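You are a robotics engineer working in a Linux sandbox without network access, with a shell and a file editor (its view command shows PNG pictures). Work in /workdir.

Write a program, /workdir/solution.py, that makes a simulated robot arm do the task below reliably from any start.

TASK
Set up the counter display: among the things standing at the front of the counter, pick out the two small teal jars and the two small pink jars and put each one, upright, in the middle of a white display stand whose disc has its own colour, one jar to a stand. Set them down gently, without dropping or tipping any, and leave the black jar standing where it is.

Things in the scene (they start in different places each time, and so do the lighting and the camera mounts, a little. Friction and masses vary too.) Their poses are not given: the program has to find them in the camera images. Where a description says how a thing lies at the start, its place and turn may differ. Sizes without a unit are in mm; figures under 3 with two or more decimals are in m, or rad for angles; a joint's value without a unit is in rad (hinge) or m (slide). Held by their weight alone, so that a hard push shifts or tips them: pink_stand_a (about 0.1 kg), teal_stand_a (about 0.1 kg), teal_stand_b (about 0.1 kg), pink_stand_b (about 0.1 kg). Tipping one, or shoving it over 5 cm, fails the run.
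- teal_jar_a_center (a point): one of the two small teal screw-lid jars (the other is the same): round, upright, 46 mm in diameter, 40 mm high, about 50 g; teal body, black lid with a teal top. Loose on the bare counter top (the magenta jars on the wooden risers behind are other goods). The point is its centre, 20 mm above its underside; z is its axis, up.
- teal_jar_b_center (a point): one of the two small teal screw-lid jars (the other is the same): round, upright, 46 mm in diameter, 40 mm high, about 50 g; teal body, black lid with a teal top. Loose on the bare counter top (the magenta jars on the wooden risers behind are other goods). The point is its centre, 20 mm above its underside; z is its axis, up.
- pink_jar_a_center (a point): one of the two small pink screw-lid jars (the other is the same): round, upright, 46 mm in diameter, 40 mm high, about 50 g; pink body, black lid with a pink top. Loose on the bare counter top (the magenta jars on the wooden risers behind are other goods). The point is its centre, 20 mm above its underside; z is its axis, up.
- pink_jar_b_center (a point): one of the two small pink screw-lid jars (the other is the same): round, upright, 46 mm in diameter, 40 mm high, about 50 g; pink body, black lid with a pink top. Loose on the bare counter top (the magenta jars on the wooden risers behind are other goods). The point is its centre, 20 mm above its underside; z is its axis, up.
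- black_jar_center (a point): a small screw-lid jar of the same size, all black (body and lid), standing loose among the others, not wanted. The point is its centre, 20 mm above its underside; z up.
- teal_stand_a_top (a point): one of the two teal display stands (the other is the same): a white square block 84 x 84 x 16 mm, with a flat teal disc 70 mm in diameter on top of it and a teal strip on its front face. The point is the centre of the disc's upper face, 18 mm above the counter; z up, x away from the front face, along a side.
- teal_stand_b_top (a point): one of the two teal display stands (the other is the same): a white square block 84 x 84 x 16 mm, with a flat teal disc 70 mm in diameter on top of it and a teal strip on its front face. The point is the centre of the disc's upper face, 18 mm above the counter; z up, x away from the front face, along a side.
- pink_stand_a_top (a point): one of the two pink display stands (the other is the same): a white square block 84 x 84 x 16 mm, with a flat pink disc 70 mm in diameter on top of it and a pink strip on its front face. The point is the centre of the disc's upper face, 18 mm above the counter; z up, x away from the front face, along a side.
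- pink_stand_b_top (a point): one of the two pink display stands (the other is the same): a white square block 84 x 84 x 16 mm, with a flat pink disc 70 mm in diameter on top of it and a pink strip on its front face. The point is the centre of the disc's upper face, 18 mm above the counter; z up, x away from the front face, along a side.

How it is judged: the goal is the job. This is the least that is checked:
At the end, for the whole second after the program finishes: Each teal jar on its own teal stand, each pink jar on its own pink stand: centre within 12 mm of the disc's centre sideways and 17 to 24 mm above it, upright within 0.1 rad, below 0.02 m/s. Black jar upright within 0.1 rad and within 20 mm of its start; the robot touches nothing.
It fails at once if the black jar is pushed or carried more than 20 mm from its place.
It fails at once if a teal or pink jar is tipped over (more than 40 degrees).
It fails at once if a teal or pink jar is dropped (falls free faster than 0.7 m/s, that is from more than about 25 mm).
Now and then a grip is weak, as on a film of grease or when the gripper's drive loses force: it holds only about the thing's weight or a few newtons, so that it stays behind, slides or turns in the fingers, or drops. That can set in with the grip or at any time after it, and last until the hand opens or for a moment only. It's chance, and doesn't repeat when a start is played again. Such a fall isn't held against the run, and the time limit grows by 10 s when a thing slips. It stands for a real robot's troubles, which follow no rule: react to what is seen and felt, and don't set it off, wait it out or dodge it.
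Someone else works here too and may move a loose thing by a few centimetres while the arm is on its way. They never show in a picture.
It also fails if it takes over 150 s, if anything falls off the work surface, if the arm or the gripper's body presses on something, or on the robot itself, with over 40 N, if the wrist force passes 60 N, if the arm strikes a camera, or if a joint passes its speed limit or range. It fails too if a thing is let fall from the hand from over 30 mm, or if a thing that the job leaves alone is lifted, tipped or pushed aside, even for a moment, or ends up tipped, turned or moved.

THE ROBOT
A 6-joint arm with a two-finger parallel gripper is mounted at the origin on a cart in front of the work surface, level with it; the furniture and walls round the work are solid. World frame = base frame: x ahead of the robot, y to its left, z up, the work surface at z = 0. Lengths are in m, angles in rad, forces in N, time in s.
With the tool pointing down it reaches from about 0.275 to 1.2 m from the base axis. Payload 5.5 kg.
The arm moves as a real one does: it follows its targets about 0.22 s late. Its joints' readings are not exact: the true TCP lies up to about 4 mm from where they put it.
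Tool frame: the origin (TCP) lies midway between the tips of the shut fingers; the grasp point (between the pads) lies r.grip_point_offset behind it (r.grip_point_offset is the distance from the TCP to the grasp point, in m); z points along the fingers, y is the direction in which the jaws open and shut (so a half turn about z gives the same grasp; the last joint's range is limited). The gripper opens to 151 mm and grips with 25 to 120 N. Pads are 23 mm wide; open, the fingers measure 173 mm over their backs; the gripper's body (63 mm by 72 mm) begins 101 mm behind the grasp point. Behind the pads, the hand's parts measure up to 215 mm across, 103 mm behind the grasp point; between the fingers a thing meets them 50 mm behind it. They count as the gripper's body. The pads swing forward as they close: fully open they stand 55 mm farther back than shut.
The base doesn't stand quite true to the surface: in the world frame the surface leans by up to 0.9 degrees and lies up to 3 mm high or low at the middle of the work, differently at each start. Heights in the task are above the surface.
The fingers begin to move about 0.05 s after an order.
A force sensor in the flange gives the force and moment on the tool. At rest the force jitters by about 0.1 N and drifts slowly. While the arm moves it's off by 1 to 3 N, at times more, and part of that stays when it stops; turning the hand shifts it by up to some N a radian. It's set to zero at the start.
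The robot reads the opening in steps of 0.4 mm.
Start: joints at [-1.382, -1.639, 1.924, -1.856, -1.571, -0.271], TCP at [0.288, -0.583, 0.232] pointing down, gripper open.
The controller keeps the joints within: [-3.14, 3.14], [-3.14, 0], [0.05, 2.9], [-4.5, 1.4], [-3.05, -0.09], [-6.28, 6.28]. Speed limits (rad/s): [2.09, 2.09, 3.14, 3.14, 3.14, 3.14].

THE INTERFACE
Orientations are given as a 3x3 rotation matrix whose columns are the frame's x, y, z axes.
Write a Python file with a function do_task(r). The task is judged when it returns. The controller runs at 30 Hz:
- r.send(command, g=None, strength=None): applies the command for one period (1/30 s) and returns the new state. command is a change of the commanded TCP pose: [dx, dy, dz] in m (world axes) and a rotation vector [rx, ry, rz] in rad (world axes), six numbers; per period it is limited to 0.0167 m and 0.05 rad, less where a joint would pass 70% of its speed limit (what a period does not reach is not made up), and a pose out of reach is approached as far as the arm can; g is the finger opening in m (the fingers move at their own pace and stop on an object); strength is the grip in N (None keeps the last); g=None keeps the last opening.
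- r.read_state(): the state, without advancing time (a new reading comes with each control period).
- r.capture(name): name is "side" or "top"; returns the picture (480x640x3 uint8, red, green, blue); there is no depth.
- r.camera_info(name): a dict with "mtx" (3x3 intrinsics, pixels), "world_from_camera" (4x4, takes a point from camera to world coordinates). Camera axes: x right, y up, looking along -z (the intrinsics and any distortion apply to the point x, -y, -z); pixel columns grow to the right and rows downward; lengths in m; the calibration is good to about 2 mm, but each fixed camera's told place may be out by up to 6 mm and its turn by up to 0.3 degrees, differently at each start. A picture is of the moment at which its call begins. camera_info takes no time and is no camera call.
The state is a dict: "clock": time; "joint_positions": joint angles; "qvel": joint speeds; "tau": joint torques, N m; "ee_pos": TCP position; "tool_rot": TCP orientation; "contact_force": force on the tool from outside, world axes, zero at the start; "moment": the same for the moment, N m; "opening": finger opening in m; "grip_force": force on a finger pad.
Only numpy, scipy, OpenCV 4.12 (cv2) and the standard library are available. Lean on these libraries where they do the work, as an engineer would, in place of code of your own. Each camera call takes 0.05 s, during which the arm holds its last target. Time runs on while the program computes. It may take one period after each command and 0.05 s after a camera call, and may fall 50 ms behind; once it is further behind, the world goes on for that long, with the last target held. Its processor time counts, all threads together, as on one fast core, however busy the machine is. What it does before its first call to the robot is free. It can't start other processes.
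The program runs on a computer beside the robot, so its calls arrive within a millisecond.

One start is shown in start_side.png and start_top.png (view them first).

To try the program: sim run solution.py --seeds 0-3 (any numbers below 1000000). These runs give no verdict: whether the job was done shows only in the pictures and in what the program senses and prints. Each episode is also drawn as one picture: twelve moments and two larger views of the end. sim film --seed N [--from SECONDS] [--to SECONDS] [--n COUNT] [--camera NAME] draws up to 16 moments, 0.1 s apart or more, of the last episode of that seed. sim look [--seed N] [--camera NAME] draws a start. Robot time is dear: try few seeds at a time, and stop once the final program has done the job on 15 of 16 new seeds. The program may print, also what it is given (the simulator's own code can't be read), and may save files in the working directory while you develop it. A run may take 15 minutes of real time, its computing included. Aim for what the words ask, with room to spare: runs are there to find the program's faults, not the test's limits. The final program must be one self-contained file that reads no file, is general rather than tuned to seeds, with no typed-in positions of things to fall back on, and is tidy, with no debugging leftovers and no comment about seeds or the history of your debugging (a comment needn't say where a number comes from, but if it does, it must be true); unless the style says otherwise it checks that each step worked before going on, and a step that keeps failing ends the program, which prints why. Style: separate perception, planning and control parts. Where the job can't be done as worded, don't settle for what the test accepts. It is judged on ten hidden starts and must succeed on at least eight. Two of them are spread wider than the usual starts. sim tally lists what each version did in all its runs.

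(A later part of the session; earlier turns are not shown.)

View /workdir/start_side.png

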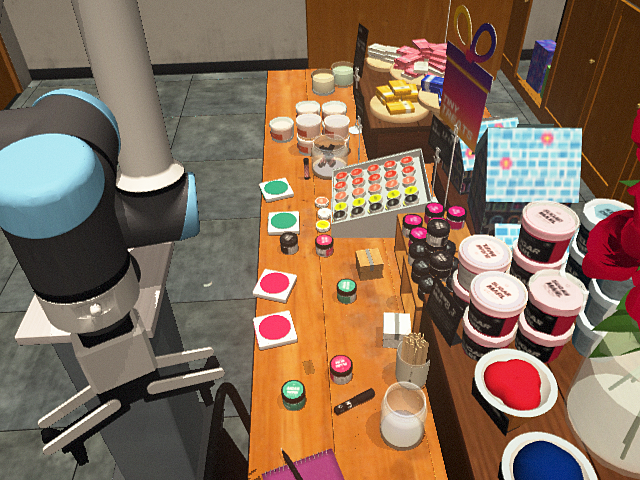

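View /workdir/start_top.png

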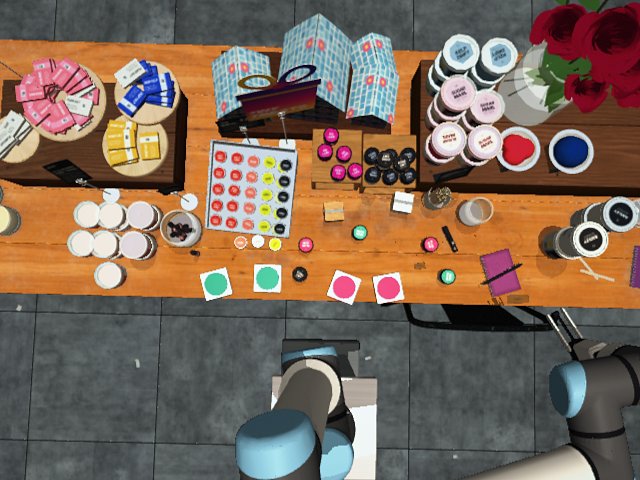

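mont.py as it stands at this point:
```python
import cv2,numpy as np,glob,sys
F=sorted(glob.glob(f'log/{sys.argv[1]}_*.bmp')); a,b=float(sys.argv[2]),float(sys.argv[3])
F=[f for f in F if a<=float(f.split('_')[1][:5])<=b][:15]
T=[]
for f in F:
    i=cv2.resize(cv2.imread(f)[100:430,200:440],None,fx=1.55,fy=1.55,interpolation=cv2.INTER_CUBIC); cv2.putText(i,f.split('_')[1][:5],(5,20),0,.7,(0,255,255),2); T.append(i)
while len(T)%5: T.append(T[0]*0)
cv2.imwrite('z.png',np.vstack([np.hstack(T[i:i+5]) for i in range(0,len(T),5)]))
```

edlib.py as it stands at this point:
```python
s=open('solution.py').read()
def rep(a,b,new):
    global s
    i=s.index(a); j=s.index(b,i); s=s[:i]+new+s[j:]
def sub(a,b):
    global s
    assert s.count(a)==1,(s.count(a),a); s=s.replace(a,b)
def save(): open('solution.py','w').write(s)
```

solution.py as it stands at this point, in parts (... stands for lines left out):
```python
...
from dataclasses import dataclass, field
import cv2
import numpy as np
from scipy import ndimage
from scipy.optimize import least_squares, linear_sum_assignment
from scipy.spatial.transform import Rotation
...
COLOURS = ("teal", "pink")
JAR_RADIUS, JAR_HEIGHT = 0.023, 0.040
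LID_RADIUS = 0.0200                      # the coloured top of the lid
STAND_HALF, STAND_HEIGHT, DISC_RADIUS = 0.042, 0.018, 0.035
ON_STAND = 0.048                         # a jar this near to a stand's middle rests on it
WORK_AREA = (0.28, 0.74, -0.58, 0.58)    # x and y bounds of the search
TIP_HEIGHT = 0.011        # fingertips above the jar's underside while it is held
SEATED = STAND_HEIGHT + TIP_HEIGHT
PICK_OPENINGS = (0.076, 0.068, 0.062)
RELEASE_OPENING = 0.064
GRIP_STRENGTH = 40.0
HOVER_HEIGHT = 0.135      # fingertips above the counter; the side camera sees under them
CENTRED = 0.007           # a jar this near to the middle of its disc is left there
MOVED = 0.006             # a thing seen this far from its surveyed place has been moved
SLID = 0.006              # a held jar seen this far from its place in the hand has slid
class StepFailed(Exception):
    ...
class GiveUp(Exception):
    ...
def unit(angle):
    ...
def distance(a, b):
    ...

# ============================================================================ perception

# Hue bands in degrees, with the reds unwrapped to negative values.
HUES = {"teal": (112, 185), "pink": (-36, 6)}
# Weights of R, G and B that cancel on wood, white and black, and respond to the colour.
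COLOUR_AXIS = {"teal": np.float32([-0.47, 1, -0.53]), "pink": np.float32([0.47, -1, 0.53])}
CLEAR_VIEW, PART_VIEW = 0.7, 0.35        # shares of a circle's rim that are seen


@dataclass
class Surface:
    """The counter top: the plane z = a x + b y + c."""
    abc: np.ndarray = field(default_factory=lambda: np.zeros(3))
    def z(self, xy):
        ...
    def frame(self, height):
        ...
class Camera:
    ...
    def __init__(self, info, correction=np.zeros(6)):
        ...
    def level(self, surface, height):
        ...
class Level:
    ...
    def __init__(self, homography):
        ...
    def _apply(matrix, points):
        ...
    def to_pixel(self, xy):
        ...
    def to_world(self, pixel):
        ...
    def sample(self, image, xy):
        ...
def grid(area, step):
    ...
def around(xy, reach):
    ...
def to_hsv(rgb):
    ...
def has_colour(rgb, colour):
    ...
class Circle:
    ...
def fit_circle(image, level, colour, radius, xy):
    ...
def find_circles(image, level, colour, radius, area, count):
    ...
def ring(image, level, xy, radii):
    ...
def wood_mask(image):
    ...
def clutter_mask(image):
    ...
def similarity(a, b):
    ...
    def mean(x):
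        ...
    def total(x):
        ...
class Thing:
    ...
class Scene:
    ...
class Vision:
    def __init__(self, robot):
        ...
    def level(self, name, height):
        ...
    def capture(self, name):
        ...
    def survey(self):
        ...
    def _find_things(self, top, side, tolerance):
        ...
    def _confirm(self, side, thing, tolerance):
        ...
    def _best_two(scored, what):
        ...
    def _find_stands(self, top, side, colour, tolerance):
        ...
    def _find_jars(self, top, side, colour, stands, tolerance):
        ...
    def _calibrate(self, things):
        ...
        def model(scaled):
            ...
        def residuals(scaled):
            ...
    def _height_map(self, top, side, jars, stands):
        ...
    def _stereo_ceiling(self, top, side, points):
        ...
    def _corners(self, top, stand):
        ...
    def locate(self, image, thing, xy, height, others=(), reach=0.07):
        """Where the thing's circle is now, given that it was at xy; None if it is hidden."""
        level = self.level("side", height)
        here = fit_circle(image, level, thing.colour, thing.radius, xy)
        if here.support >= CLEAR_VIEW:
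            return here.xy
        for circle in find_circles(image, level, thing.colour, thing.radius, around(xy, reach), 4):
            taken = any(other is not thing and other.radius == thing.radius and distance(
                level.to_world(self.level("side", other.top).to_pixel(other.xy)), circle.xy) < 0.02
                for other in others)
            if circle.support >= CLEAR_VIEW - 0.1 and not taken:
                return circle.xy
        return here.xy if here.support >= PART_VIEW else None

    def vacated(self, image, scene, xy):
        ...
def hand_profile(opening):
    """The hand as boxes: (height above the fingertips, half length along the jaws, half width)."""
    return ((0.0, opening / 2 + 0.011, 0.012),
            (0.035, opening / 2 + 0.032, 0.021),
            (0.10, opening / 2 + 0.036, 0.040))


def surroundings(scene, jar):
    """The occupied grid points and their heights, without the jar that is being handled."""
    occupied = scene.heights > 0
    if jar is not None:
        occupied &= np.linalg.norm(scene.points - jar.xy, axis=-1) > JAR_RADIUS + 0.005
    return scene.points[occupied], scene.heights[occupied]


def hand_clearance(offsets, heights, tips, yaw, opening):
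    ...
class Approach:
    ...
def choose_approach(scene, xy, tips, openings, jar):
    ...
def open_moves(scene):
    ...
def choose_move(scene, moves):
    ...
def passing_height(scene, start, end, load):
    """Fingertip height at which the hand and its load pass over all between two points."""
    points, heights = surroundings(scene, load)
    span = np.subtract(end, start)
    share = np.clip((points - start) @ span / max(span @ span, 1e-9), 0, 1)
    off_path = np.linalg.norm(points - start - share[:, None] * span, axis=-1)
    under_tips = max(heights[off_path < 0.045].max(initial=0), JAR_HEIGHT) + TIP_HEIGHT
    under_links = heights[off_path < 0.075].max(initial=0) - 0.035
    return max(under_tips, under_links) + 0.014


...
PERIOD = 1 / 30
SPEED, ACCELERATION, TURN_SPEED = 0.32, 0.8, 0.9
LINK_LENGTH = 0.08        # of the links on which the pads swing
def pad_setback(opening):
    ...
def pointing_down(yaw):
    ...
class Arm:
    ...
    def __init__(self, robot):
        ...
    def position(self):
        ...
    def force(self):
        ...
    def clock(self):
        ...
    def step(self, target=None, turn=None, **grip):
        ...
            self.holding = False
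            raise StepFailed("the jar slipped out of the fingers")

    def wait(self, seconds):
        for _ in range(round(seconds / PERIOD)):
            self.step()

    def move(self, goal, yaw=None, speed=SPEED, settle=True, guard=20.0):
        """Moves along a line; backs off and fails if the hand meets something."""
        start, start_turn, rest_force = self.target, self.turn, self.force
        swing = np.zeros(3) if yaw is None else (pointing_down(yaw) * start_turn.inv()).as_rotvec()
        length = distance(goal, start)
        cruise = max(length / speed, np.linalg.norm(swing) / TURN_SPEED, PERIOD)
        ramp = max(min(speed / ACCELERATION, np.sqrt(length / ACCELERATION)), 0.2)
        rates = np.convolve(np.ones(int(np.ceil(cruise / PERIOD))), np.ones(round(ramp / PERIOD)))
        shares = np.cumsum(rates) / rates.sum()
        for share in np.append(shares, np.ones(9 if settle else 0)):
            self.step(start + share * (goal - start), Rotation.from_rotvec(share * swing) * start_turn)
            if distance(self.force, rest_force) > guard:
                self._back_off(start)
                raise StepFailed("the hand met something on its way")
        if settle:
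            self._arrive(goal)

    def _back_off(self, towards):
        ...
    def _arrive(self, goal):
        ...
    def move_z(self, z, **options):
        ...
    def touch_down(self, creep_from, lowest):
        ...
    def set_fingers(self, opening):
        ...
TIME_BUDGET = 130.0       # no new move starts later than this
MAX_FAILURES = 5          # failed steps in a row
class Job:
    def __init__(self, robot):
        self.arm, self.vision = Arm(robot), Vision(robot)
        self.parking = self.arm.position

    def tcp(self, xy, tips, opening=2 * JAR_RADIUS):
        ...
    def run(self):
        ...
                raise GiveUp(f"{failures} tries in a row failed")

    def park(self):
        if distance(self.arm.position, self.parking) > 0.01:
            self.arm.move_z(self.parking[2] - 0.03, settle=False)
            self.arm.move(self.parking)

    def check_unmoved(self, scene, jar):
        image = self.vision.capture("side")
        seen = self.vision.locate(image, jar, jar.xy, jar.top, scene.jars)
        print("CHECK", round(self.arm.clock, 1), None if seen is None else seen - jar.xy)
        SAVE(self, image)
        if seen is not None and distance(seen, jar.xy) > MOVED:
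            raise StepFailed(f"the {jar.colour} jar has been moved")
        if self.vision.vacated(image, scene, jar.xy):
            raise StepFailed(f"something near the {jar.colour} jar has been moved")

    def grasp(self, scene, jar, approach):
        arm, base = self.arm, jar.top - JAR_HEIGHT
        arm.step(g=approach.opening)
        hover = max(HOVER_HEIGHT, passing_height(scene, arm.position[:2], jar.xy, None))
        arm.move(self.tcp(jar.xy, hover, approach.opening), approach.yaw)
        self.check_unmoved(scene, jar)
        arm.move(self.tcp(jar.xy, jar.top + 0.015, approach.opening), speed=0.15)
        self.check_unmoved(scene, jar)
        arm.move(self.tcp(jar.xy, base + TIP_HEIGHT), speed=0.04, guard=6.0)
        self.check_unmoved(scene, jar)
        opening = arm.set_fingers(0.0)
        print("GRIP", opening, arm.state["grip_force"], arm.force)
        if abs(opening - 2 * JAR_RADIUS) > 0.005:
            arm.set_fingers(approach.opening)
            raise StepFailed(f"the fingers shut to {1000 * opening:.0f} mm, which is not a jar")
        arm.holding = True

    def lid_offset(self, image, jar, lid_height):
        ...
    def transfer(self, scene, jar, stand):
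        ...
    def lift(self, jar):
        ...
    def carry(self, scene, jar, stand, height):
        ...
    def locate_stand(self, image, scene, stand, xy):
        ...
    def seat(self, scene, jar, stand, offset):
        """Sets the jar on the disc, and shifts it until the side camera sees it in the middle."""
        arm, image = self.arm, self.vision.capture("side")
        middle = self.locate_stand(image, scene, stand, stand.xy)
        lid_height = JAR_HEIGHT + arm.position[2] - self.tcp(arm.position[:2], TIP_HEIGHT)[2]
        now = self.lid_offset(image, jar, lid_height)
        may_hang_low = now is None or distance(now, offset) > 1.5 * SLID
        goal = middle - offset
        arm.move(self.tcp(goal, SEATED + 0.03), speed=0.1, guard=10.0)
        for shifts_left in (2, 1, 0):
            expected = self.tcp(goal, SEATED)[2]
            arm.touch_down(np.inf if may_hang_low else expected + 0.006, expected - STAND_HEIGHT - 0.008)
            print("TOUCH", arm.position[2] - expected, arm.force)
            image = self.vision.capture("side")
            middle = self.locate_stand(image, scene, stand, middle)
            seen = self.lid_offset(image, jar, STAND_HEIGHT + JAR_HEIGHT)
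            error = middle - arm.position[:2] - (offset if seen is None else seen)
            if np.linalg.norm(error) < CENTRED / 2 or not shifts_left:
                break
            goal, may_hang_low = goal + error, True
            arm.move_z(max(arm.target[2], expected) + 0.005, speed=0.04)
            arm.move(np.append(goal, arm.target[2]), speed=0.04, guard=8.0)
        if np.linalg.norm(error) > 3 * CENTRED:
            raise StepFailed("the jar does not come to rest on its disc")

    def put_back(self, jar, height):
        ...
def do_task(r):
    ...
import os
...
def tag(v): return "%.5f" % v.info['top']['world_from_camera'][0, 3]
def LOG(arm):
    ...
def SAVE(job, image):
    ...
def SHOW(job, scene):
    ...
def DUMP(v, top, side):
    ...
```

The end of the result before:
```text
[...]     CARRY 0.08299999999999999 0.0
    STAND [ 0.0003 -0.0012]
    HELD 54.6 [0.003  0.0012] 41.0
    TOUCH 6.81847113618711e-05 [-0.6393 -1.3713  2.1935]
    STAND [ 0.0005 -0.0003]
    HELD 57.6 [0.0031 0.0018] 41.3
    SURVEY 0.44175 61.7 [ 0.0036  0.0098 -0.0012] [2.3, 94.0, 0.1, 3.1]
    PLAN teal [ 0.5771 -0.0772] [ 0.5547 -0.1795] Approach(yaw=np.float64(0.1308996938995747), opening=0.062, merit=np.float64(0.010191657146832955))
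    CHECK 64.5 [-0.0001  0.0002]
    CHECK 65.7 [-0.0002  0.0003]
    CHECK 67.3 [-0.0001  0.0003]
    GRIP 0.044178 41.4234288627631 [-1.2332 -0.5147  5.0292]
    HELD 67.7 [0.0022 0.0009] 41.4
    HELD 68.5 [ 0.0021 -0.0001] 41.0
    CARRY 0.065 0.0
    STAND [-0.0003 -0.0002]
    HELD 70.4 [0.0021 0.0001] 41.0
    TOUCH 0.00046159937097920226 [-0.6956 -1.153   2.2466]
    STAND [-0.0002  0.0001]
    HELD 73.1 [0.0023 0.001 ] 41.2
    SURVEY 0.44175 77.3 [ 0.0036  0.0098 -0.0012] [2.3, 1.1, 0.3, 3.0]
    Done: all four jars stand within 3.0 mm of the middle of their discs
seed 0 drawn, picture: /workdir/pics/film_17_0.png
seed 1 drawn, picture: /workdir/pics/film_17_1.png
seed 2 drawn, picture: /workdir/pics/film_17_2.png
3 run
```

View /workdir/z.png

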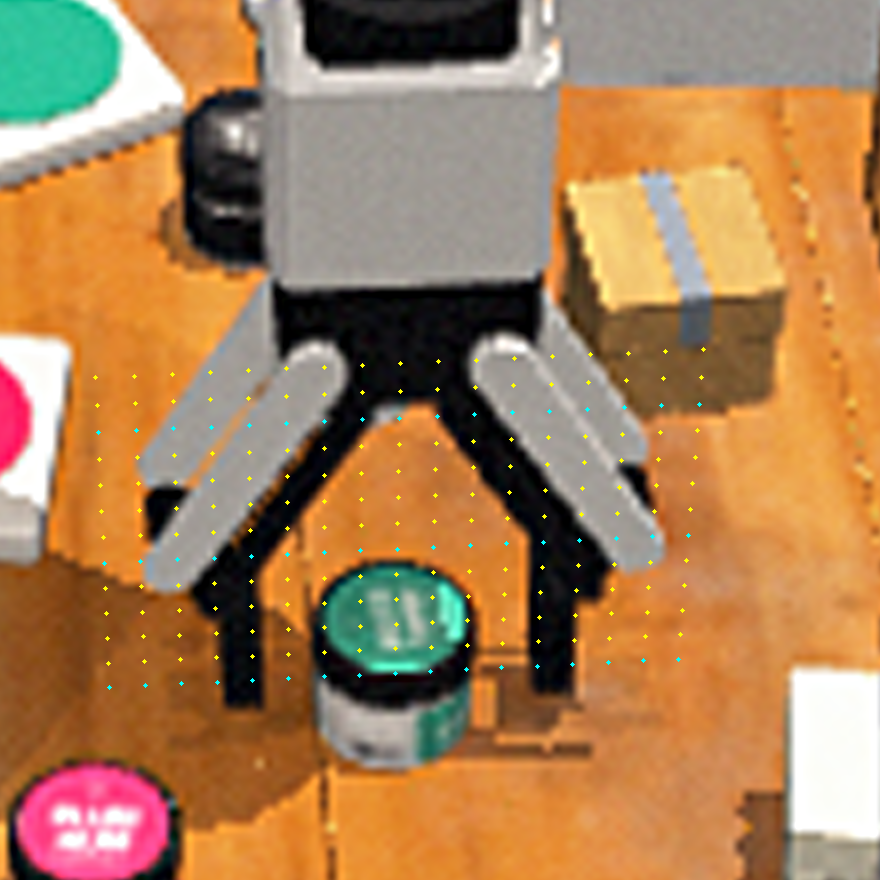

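```bash
cd /workdir; cat > dev4.py <<'E'
import numpy as np,cv2,pickle,glob,solution as S
class R:
    def __init__(s,d): s.d=d
    def camera_info(s,n): return s.d[n][0]
    def capture(s,n): return s.d[n][1][0]
for f in sorted(glob.glob('data/s_*.pkl')):
    v=S.Vision(R(pickle.load(open(f,'rb')))); sc=v.survey(); L=v.level('side',.04)
    print([[round(float(c.support),2) for c in S.find_circles(sc.side_image,L,j.colour,.02,S.around(j.xy,.06),5)] for j in sc.jars])
print()
for t in ('0.46025','0.47876','0.44175'):
    v=S.Vision(R(pickle.load(open(f'data/s_{t}.pkl','rb')))); v.survey()
    v.robot=R(pickle.load(open(sorted(glob.glob(f'data/r_{t}*'))[-1],'rb'))); sc=v.survey(); top=v.capture('top')
    for j in sc.jars+sc.stands:
        L=v.level('top',j.top); val=S.to_hsv(S.ring(top,L,j.xy,.02+np.arange(-.004,.005,.001)))[2]
        print(j.colour,j.top,'sup %.2f side %.2f rim %.2f'%(S.fit_circle(top,L,j.colour,j.radius,j.xy).support,S.fit_circle(sc.side_image,v.level('side',j.top),j.colour,j.radius,j.xy).support,np.mean(val[:,4:].min(1)<.8*val[:,0])),None if j.side_pixel is None else v.level('side',j.top).to_world(j.side_pixel)-j.xy)
E
python3 dev4.py; python3 mont.py 0.46025 18 56
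```

View /workdir/z.png

```text
[[1.0, 0.46], [1.0], [1.0, 0.35, 0.35], [1.0, 0.67]]
[[1.0, 0.46], [1.0, 0.5, 0.42], [1.0], [0.98]]
[[1.0, 0.69], [1.0, 0.38], [1.0, 0.6], [1.0]]
[[1.0, 0.71], [1.0], [1.0], [0.98]]
[[1.0], [1.0], [1.0, 0.52], [1.0, 0.35]]
[[1.0, 0.6], [1.0, 0.56], [1.0, 0.71], [1.0]]
[[1.0], [1.0, 0.73], [1.0, 0.5], [1.0, 0.35]]
[[1.0, 0.56], [1.0, 0.6], [1.0, 0.71], [1.0, 0.6]]
[[1.0], [1.0, 0.38], [1.0, 0.71, 0.38], [1.0, 0.71, 0.62, 0.44]]
[[1.0], [1.0], [1.0, 0.98, 0.67, 0.52], [1.0, 0.98, 0.65]]
[[1.0], [1.0, 0.38], [1.0, 0.4], [1.0, 0.71]]
[[1.0, 0.48], [1.0, 0.4], [1.0, 0.58], [0.98, 0.5, 0.38]]

teal 0.057999999999999996 sup 0.98 side 1.00 rim 1.00 [0.0005 0.0001]
teal 0.04 sup 1.00 side 1.00 rim 1.00 [-0.0004 -0.0001]
pink 0.057999999999999996 sup 1.00 side 1.00 rim 1.00 [ 0.0005 -0.0007]
pink 0.057999999999999996 sup 1.00 side 1.00 rim 0.94 [0.0002 0.0006]
teal 0.018 sup 0.96 side 1.00 rim 0.00 [ 0.0001 -0.0001]
teal 0.018 sup 1.00 side 0.85 rim 1.00 [0.     0.0004]
pink 0.018 sup 0.98 side 0.77 rim 0.40 [0.0003 0.0006]
pink 0.018 sup 0.79 side 0.88 rim 0.96 [-0.0005  0.0012]
teal 0.057999999999999996 sup 1.00 side 1.00 rim 1.00 [ 0.0004 -0.0005]
teal 0.057999999999999996 sup 1.00 side 1.00 rim 1.00 [0.0006 0.0005]
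pink 0.057999999999999996 sup 1.00 side 1.00 rim 1.00 [ 0. -0.]
pink 0.057999999999999996 sup 1.00 side 1.00 rim 1.00 [ 0.001  -0.0001]
teal 0.018 sup 1.00 side 0.81 rim 0.62 [0.0004 0.0002]
teal 0.018 sup 1.00 side 0.71 rim 0.69 [0.0005 0.0004]
pink 0.018 sup 0.92 side 0.81 rim 0.62 [-0.0006  0.0011]
pink 0.018 sup 0.85 side 0.73 rim 0.88 [0.0003 0.0011]
teal 0.057999999999999996 sup 1.00 side 1.00 rim 1.00 [ 0.0006 -0.0004]
teal 0.057999999999999996 sup 1.00 side 1.00 rim 1.00 [0.0005 0.0003]
pink 0.057999999999999996 sup 1.00 side 1.00 rim 1.00 [ 0.0008 -0.0002]
pink 0.057999999999999996 sup 1.00 side 1.00 rim 1.00 [0.0001 0.0003]
teal 0.018 sup 1.00 side 0.88 rim 1.00 [ 0.0007 -0.0005]
teal 0.018 sup 1.00 side 0.83 rim 0.86 [-0.0004  0.0001]
pink 0.018 sup 0.96 side 0.83 rim 1.00 [ 0.     -0.0006]
pink 0.018 sup 0.98 side 0.83 rim 0.50 [ 0.0001 -0.0002]
```

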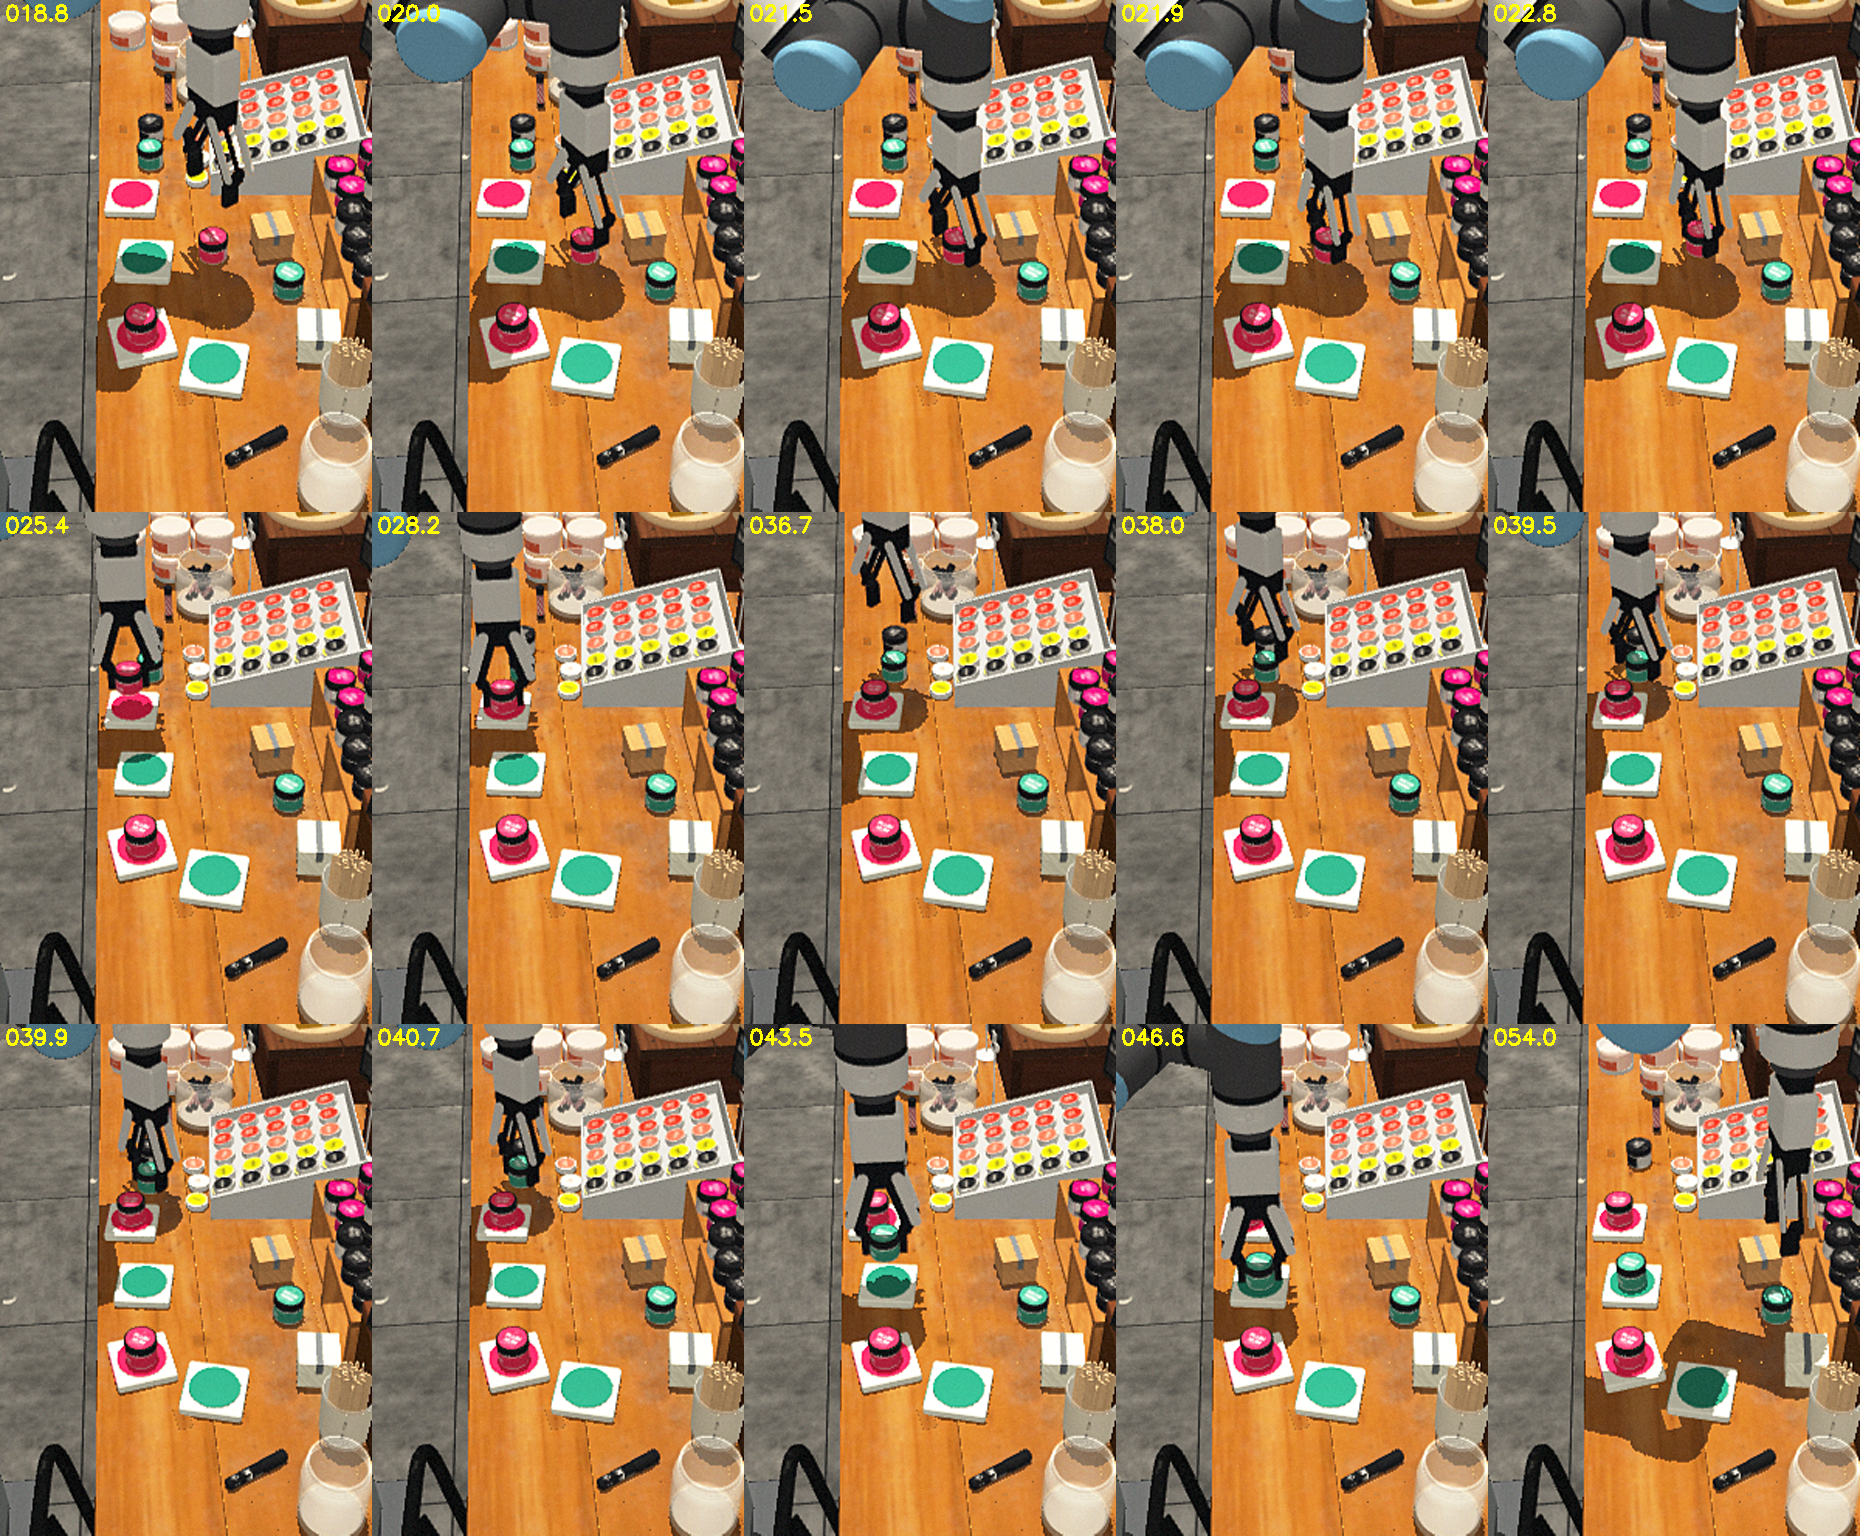

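```bash
cd /workdir; python3 - <<'E'
from edlib import *
sub("CLEAR_VIEW, PART_VIEW = 0.7, 0.35        # shares of a circle's rim that are seen",
"# Shares of a circle's rim that are seen. A jar's body passes for three quarters of a lid.\nCLEAR_VIEW, PART_VIEW = 0.85, 0.35")
sub('''        for circle in find_circles(image, level, thing.colour, thing.radius, around(xy, reach), 4):
''','''        needed = CLEAR_VIEW if thing.radius == LID_RADIUS else 0.55
        for circle in find_circles(image, level, thing.colour, thing.radius, around(xy, reach), 4):
''')
sub("circle.support >= CLEAR_VIEW - 0.1 and","circle.support >= needed and")
rep("    return ((0.0, opening / 2 + 0.011","\n\ndef surroundings",'''    return ((0.0, opening / 2 + 0.011, 0.012),
            (0.033, opening / 2 + 0.020, 0.015),
            (0.050, opening / 2 + 0.032, 0.021),
            (0.110, 0.040, 0.036))
''')
sub("off_path < 0.075].max(initial=0) - 0.035","off_path < 0.07].max(initial=0) - 0.045")
sub('''guard=20.0):
        """Moves along a line; backs off and fails if the hand meets something."""''','''guard=12.0):
        """Moves along a line; backs off and fails if the force jumps by more than guard."""''')
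sub('''                raise StepFailed("the hand met something on its way")
''','''                raise StepFailed("the hand met something on its way")
            rest_force += 0.1 * (self.force - rest_force)    # the sensor's zero wanders
''')
sub('''        self.parking = self.arm.position
''','''        self.parking = self.arm.position
        self.alarms = []    # where jars stood when the side camera called off their grasp
''')
rep("    def check_unmoved(","    def grasp(",'''    def check_unmoved(self, scene, jar):
        """Calls off the grasp if the jar or a neighbour has moved since the survey. Once two
        such alarms have led back to the same spot, the top camera's word stands."""
        if sum(distance(xy, jar.xy) < MOVED / 2 for xy in self.alarms) >= 2:
            return
        image = self.vision.capture("side")
        seen = self.vision.locate(image, jar, jar.xy, jar.top, scene.jars)
        print("CHECK", round(self.arm.clock, 1), None if seen is None else seen - jar.xy)
        SAVE(self, image)
        jar_moved = seen is not None and distance(seen, jar.xy) > MOVED
        if jar_moved or self.vision.vacated(image, scene, jar.xy):
            self.alarms.append(jar.xy)
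            raise StepFailed(f"the {jar.colour} jar or something near it has been moved")

''')
sub('''        goal = middle - offset
''','''        if now is not None and distance(now, offset) < SLID:
            offset = now
        goal = middle - offset
''')
sub("np.linalg.norm(error) < CENTRED / 2 or","np.linalg.norm(error) < 0.003 or")
save()
E
rm log/*.bmp; sim run solution.py --seeds 0,3,4,5 > out.txt; grep -v -e CHECK -e STAND -e HELD -e GRIP -e CARRY out.txt | cut -c1-200
```

```text
seed 0: ran (69.76 s, 2.86 s of it while the program computed)
  peaks (forces smoothed over 0.04 s; joint_speed as a share of its limit): {'wrist_N': 11.46, 'joint_speed': 0.4}
  printed:
    SURVEY 0.46025 0.9 [-0.0026  0.0069  0.0019] [109.2, 186.7, 114.1, 107.9]
    PLAN pink [ 0.4321 -0.3017] [ 0.445  -0.1883] Approach(yaw=np.float64(-0.39269908169872414), opening=0.076, merit=np.float64(0.02171460183660255))
    TOUCH 0.000603949426099093 [ 4.3487 -1.8014  2.0672]
    SURVEY 0.46025 15.8 [-0.0026  0.0069  0.0019] [109.3, 186.7, 0.9, 107.8]
    PLAN pink [ 0.5609 -0.0233] [0.4385 0.1177] Approach(yaw=np.float64(-1.0471975511965976), opening=0.076, merit=np.float64(0.020405604897606802))
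    TOUCH 0.00029418435492379463 [ 4.077  -1.5552  1.8296]
    SURVEY 0.46025 33.0 [-0.0026  0.0069  0.0019] [109.3, 186.7, 0.8, 1.6]
    PLAN teal [0.4741 0.2211] [ 0.4537 -0.0356] Approach(yaw=np.float64(-0.7853981633974483), opening=0.076, merit=np.float64(0.018100619802282347))
    TOUCH 2.116967989147095e-06 [ 4.3997 -1.8053  2.2396]
    SURVEY 0.46025 51.0 [-0.0026  0.0069  0.0019] [1.6, 186.7, 0.7, 1.6]
    PLAN teal [ 0.6642 -0.1094] [ 0.5406 -0.2492] Approach(yaw=np.float64(1.0471975511965976), opening=0.062, merit=np.float64(0.006025389249123492))
    TOUCH -0.00010116016381055484 [ 3.8948 -2.1102  2.9199]
    SURVEY 0.46025 68.5 [-0.0026  0.0069  0.0019] [1.5, 1.4, 0.7, 1.5]
    Done: all four jars stand within 1.5 mm of the middle of their discs
seed 3: ran (85.77 s, 3.52 s of it while the program computed)
  peaks (forces smoothed over 0.04 s; joint_speed as a share of its limit): {'wrist_N': 11.97, 'joint_speed': 0.43}; upsets: ['teal_jar_a was moved 25 mm at 2.0 s']
  printed:
    SURVEY 0.43788 0.9 [ 0.0089 -0.005  -0.0046] [106.0, 231.6, 206.2, 105.1]
    PLAN teal [ 0.5188 -0.2455] [ 0.4233 -0.3134] Approach(yaw=np.float64(-0.1308996938995747), opening=0.076, merit=np.float64(0.021389148832833337))
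    3.3 s: the teal jar or something near it has been moved
    SURVEY 0.43788 6.6 [ 0.0089 -0.005  -0.0046] [81.3, 231.5, 206.1, 105.1]
    PLAN pink [ 0.5452 -0.0068] [0.4495 0.0367] Approach(yaw=np.float64(0.7853981633974483), opening=0.076, merit=np.float64(0.020929203673205103))
    TOUCH 0.0005744319385980433 [ 1.5112 -1.5044  1.897 ]
    SURVEY 0.43788 23.5 [ 0.0089 -0.005  -0.0046] [81.4, 231.5, 0.1, 206.3]
    PLAN teal [0.433  0.4231] [ 0.4532 -0.1621] Approach(yaw=np.float64(-1.0471975511965976), opening=0.076, merit=np.float64(0.020405604897606802))
    TOUCH -0.004681541839892302 [ 0.6436 -1.2106  1.0485]
    TOUCH -0.004721562120406381 [ 0.3397 -1.3948  1.7574]
    SURVEY 0.43788 48.6 [ 0.0089 -0.005  -0.0046] [1.1, 81.4, 0.2, 206.4]
    PLAN teal [ 0.506  -0.2241] [ 0.4233 -0.3134] Approach(yaw=np.float64(0.2617993877991494), opening=0.076, merit=np.float64(0.01956516694257568))
    TOUCH -0.0007287809957259306 [ 1.0694 -1.372   1.9699]
    SURVEY 0.43788 63.4 [ 0.0089 -0.005  -0.0046] [1.3, 0.2, 0.2, 206.1]
    PLAN pink [ 0.6517 -0.1057] [0.4248 0.1917] Approach(yaw=np.float64(0.5235987755982988), opening=0.062, merit=np.float64(0.010522461567243367))
    TOUCH 0.001885122592532408 [ 0.4357 -0.2059  2.8617]
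    TOUCH 0.004886917087667957 [ 0.3473 -0.8665  1.7604]
    SURVEY 0.43788 84.5 [ 0.0089 -0.005  -0.0046] [1.1, 0.2, 0.1, 1.5]
    Done: all four jars stand within 1.5 mm of the middle of their discs
seed 4: ran (81.21 s, 3.56 s of it while the program computed)
  peaks (forces smoothed over 0.04 s; joint_speed as a share of its limit): {'wrist_N': 18.8, 'joint_speed': 0.41}
  printed:
    SURVEY 0.47536 0.9 [-0.0045  0.003   0.0023] [104.2, 95.5, 107.9, 130.7]
    PLAN pink [ 0.5082 -0.2587] [ 0.4417 -0.379 ] Approach(yaw=np.float64(0.0), opening=0.076, merit=np.float64(0.0225))
    TOUCH 0.0014407178305053253 [0.2015 2.2693 2.1628]
    SURVEY 0.47536 15.4 [-0.0045  0.003   0.0023] [104.2, 95.4, 108.0, 1.3]
    PLAN pink [ 0.4279 -0.0639] [ 0.5264 -0.1292] Approach(yaw=np.float64(0.1308996938995747), opening=0.076, merit=np.float64(0.022057756517684414))
    TOUCH 0.0004986334683348241 [-0.7169  2.3491  1.9861]
    SURVEY 0.47536 31.1 [-0.0045  0.003   0.0023] [104.3, 95.4, 0.7, 1.3]
    PLAN teal [ 0.4226 -0.1385] [0.4483 0.0422] Approach(yaw=np.float64(-0.9162978572970231), opening=0.076, merit=np.float64(0.020667404285405953))
    41.2 s: the grip is weak
    SURVEY 0.47536 45.1 [-0.0045  0.003   0.0023] [95.5, 106.9, 0.7, 1.3]
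    PLAN teal [ 0.4197 -0.1347] [0.4483 0.0421] Approach(yaw=np.float64(-0.7853981633974483), opening=0.076, merit=np.float64(0.020686661289381666))
    TOUCH -0.0005903553713913455 [1.0697 1.7566 2.0775]
    SURVEY 0.47536 61.5 [-0.0045  0.003   0.0023] [1.6, 95.5, 0.8, 1.3]
    PLAN teal [ 0.5363 -0.0343] [0.4368 0.2569] Approach(yaw=np.float64(0.0), opening=0.076, merit=np.float64(0.01962613763315136))
    TOUCH -0.000766236962769281 [-0.8422  2.1501  1.5994]
    SURVEY 0.47536 79.9 [-0.0045  0.003   0.0023] [1.6, 2.2, 0.7, 1.3]
    Done: all four jars stand within 2.2 mm of the middle of their discs
seed 5: ran (69.98 s, 2.94 s of it while the program computed)
  peaks (forces smoothed over 0.04 s; joint_speed as a share of its limit): {'wrist_N': 11.58, 'joint_speed': 0.41}
  printed:
    SURVEY 0.43667 1.0 [0.0004 0.015  0.0002] [168.2, 174.1, 105.8, 97.7]
    PLAN teal [ 0.4485 -0.3892] [ 0.4817 -0.2242] Approach(yaw=np.float64(0.0), opening=0.076, merit=np.float64(0.0225))
    TOUCH -3.786216801499043e-05 [2.1735 0.0179 2.2497]
    SURVEY 0.43667 16.1 [0.0004 0.015  0.0002] [0.9, 174.2, 97.7, 105.7]
    PLAN teal [0.5952 0.0553] [0.4563 0.3318] Approach(yaw=np.float64(0.0), opening=0.076, merit=np.float64(0.0225))
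    TOUCH -4.634682615863722e-05 [2.6922 0.0601 2.4946]
    SURVEY 0.43667 35.0 [0.0004 0.015  0.0002] [0.9, 0.6, 106.1, 97.7]
    PLAN pink [ 0.504  -0.1238] [ 0.6007 -0.1378] Approach(yaw=np.float64(0.6544984694978736), opening=0.076, merit=np.float64(0.018446392946989715))
    TOUCH 0.0005836519799202397 [ 2.2437 -0.4458  2.382 ]
    SURVEY 0.43667 51.0 [0.0004 0.015  0.0002] [0.9, 0.5, 1.9, 106.2]
    PLAN pink [0.469  0.2268] [0.4227 0.0797] Approach(yaw=np.float64(-0.9162978572970231), opening=0.076, merit=np.float64(0.01770587298556099))
    TOUCH 0.0008357365966673719 [ 1.7293 -0.209   2.605 ]
    SURVEY 0.43667 68.7 [0.0004 0.015  0.0002] [0.9, 0.5, 1.9, 2.5]
    Done: all four jars stand within 2.5 mm of the middle of their discs
seed 0 drawn, picture: /workdir/pics/film_21_0.png
seed 3 drawn, picture: /workdir/pics/film_21_3.png
seed 4 drawn, picture: /workdir/pics/film_21_4.png
seed 5 drawn, picture: /workdir/pics/film_21_5.png
4 run
```

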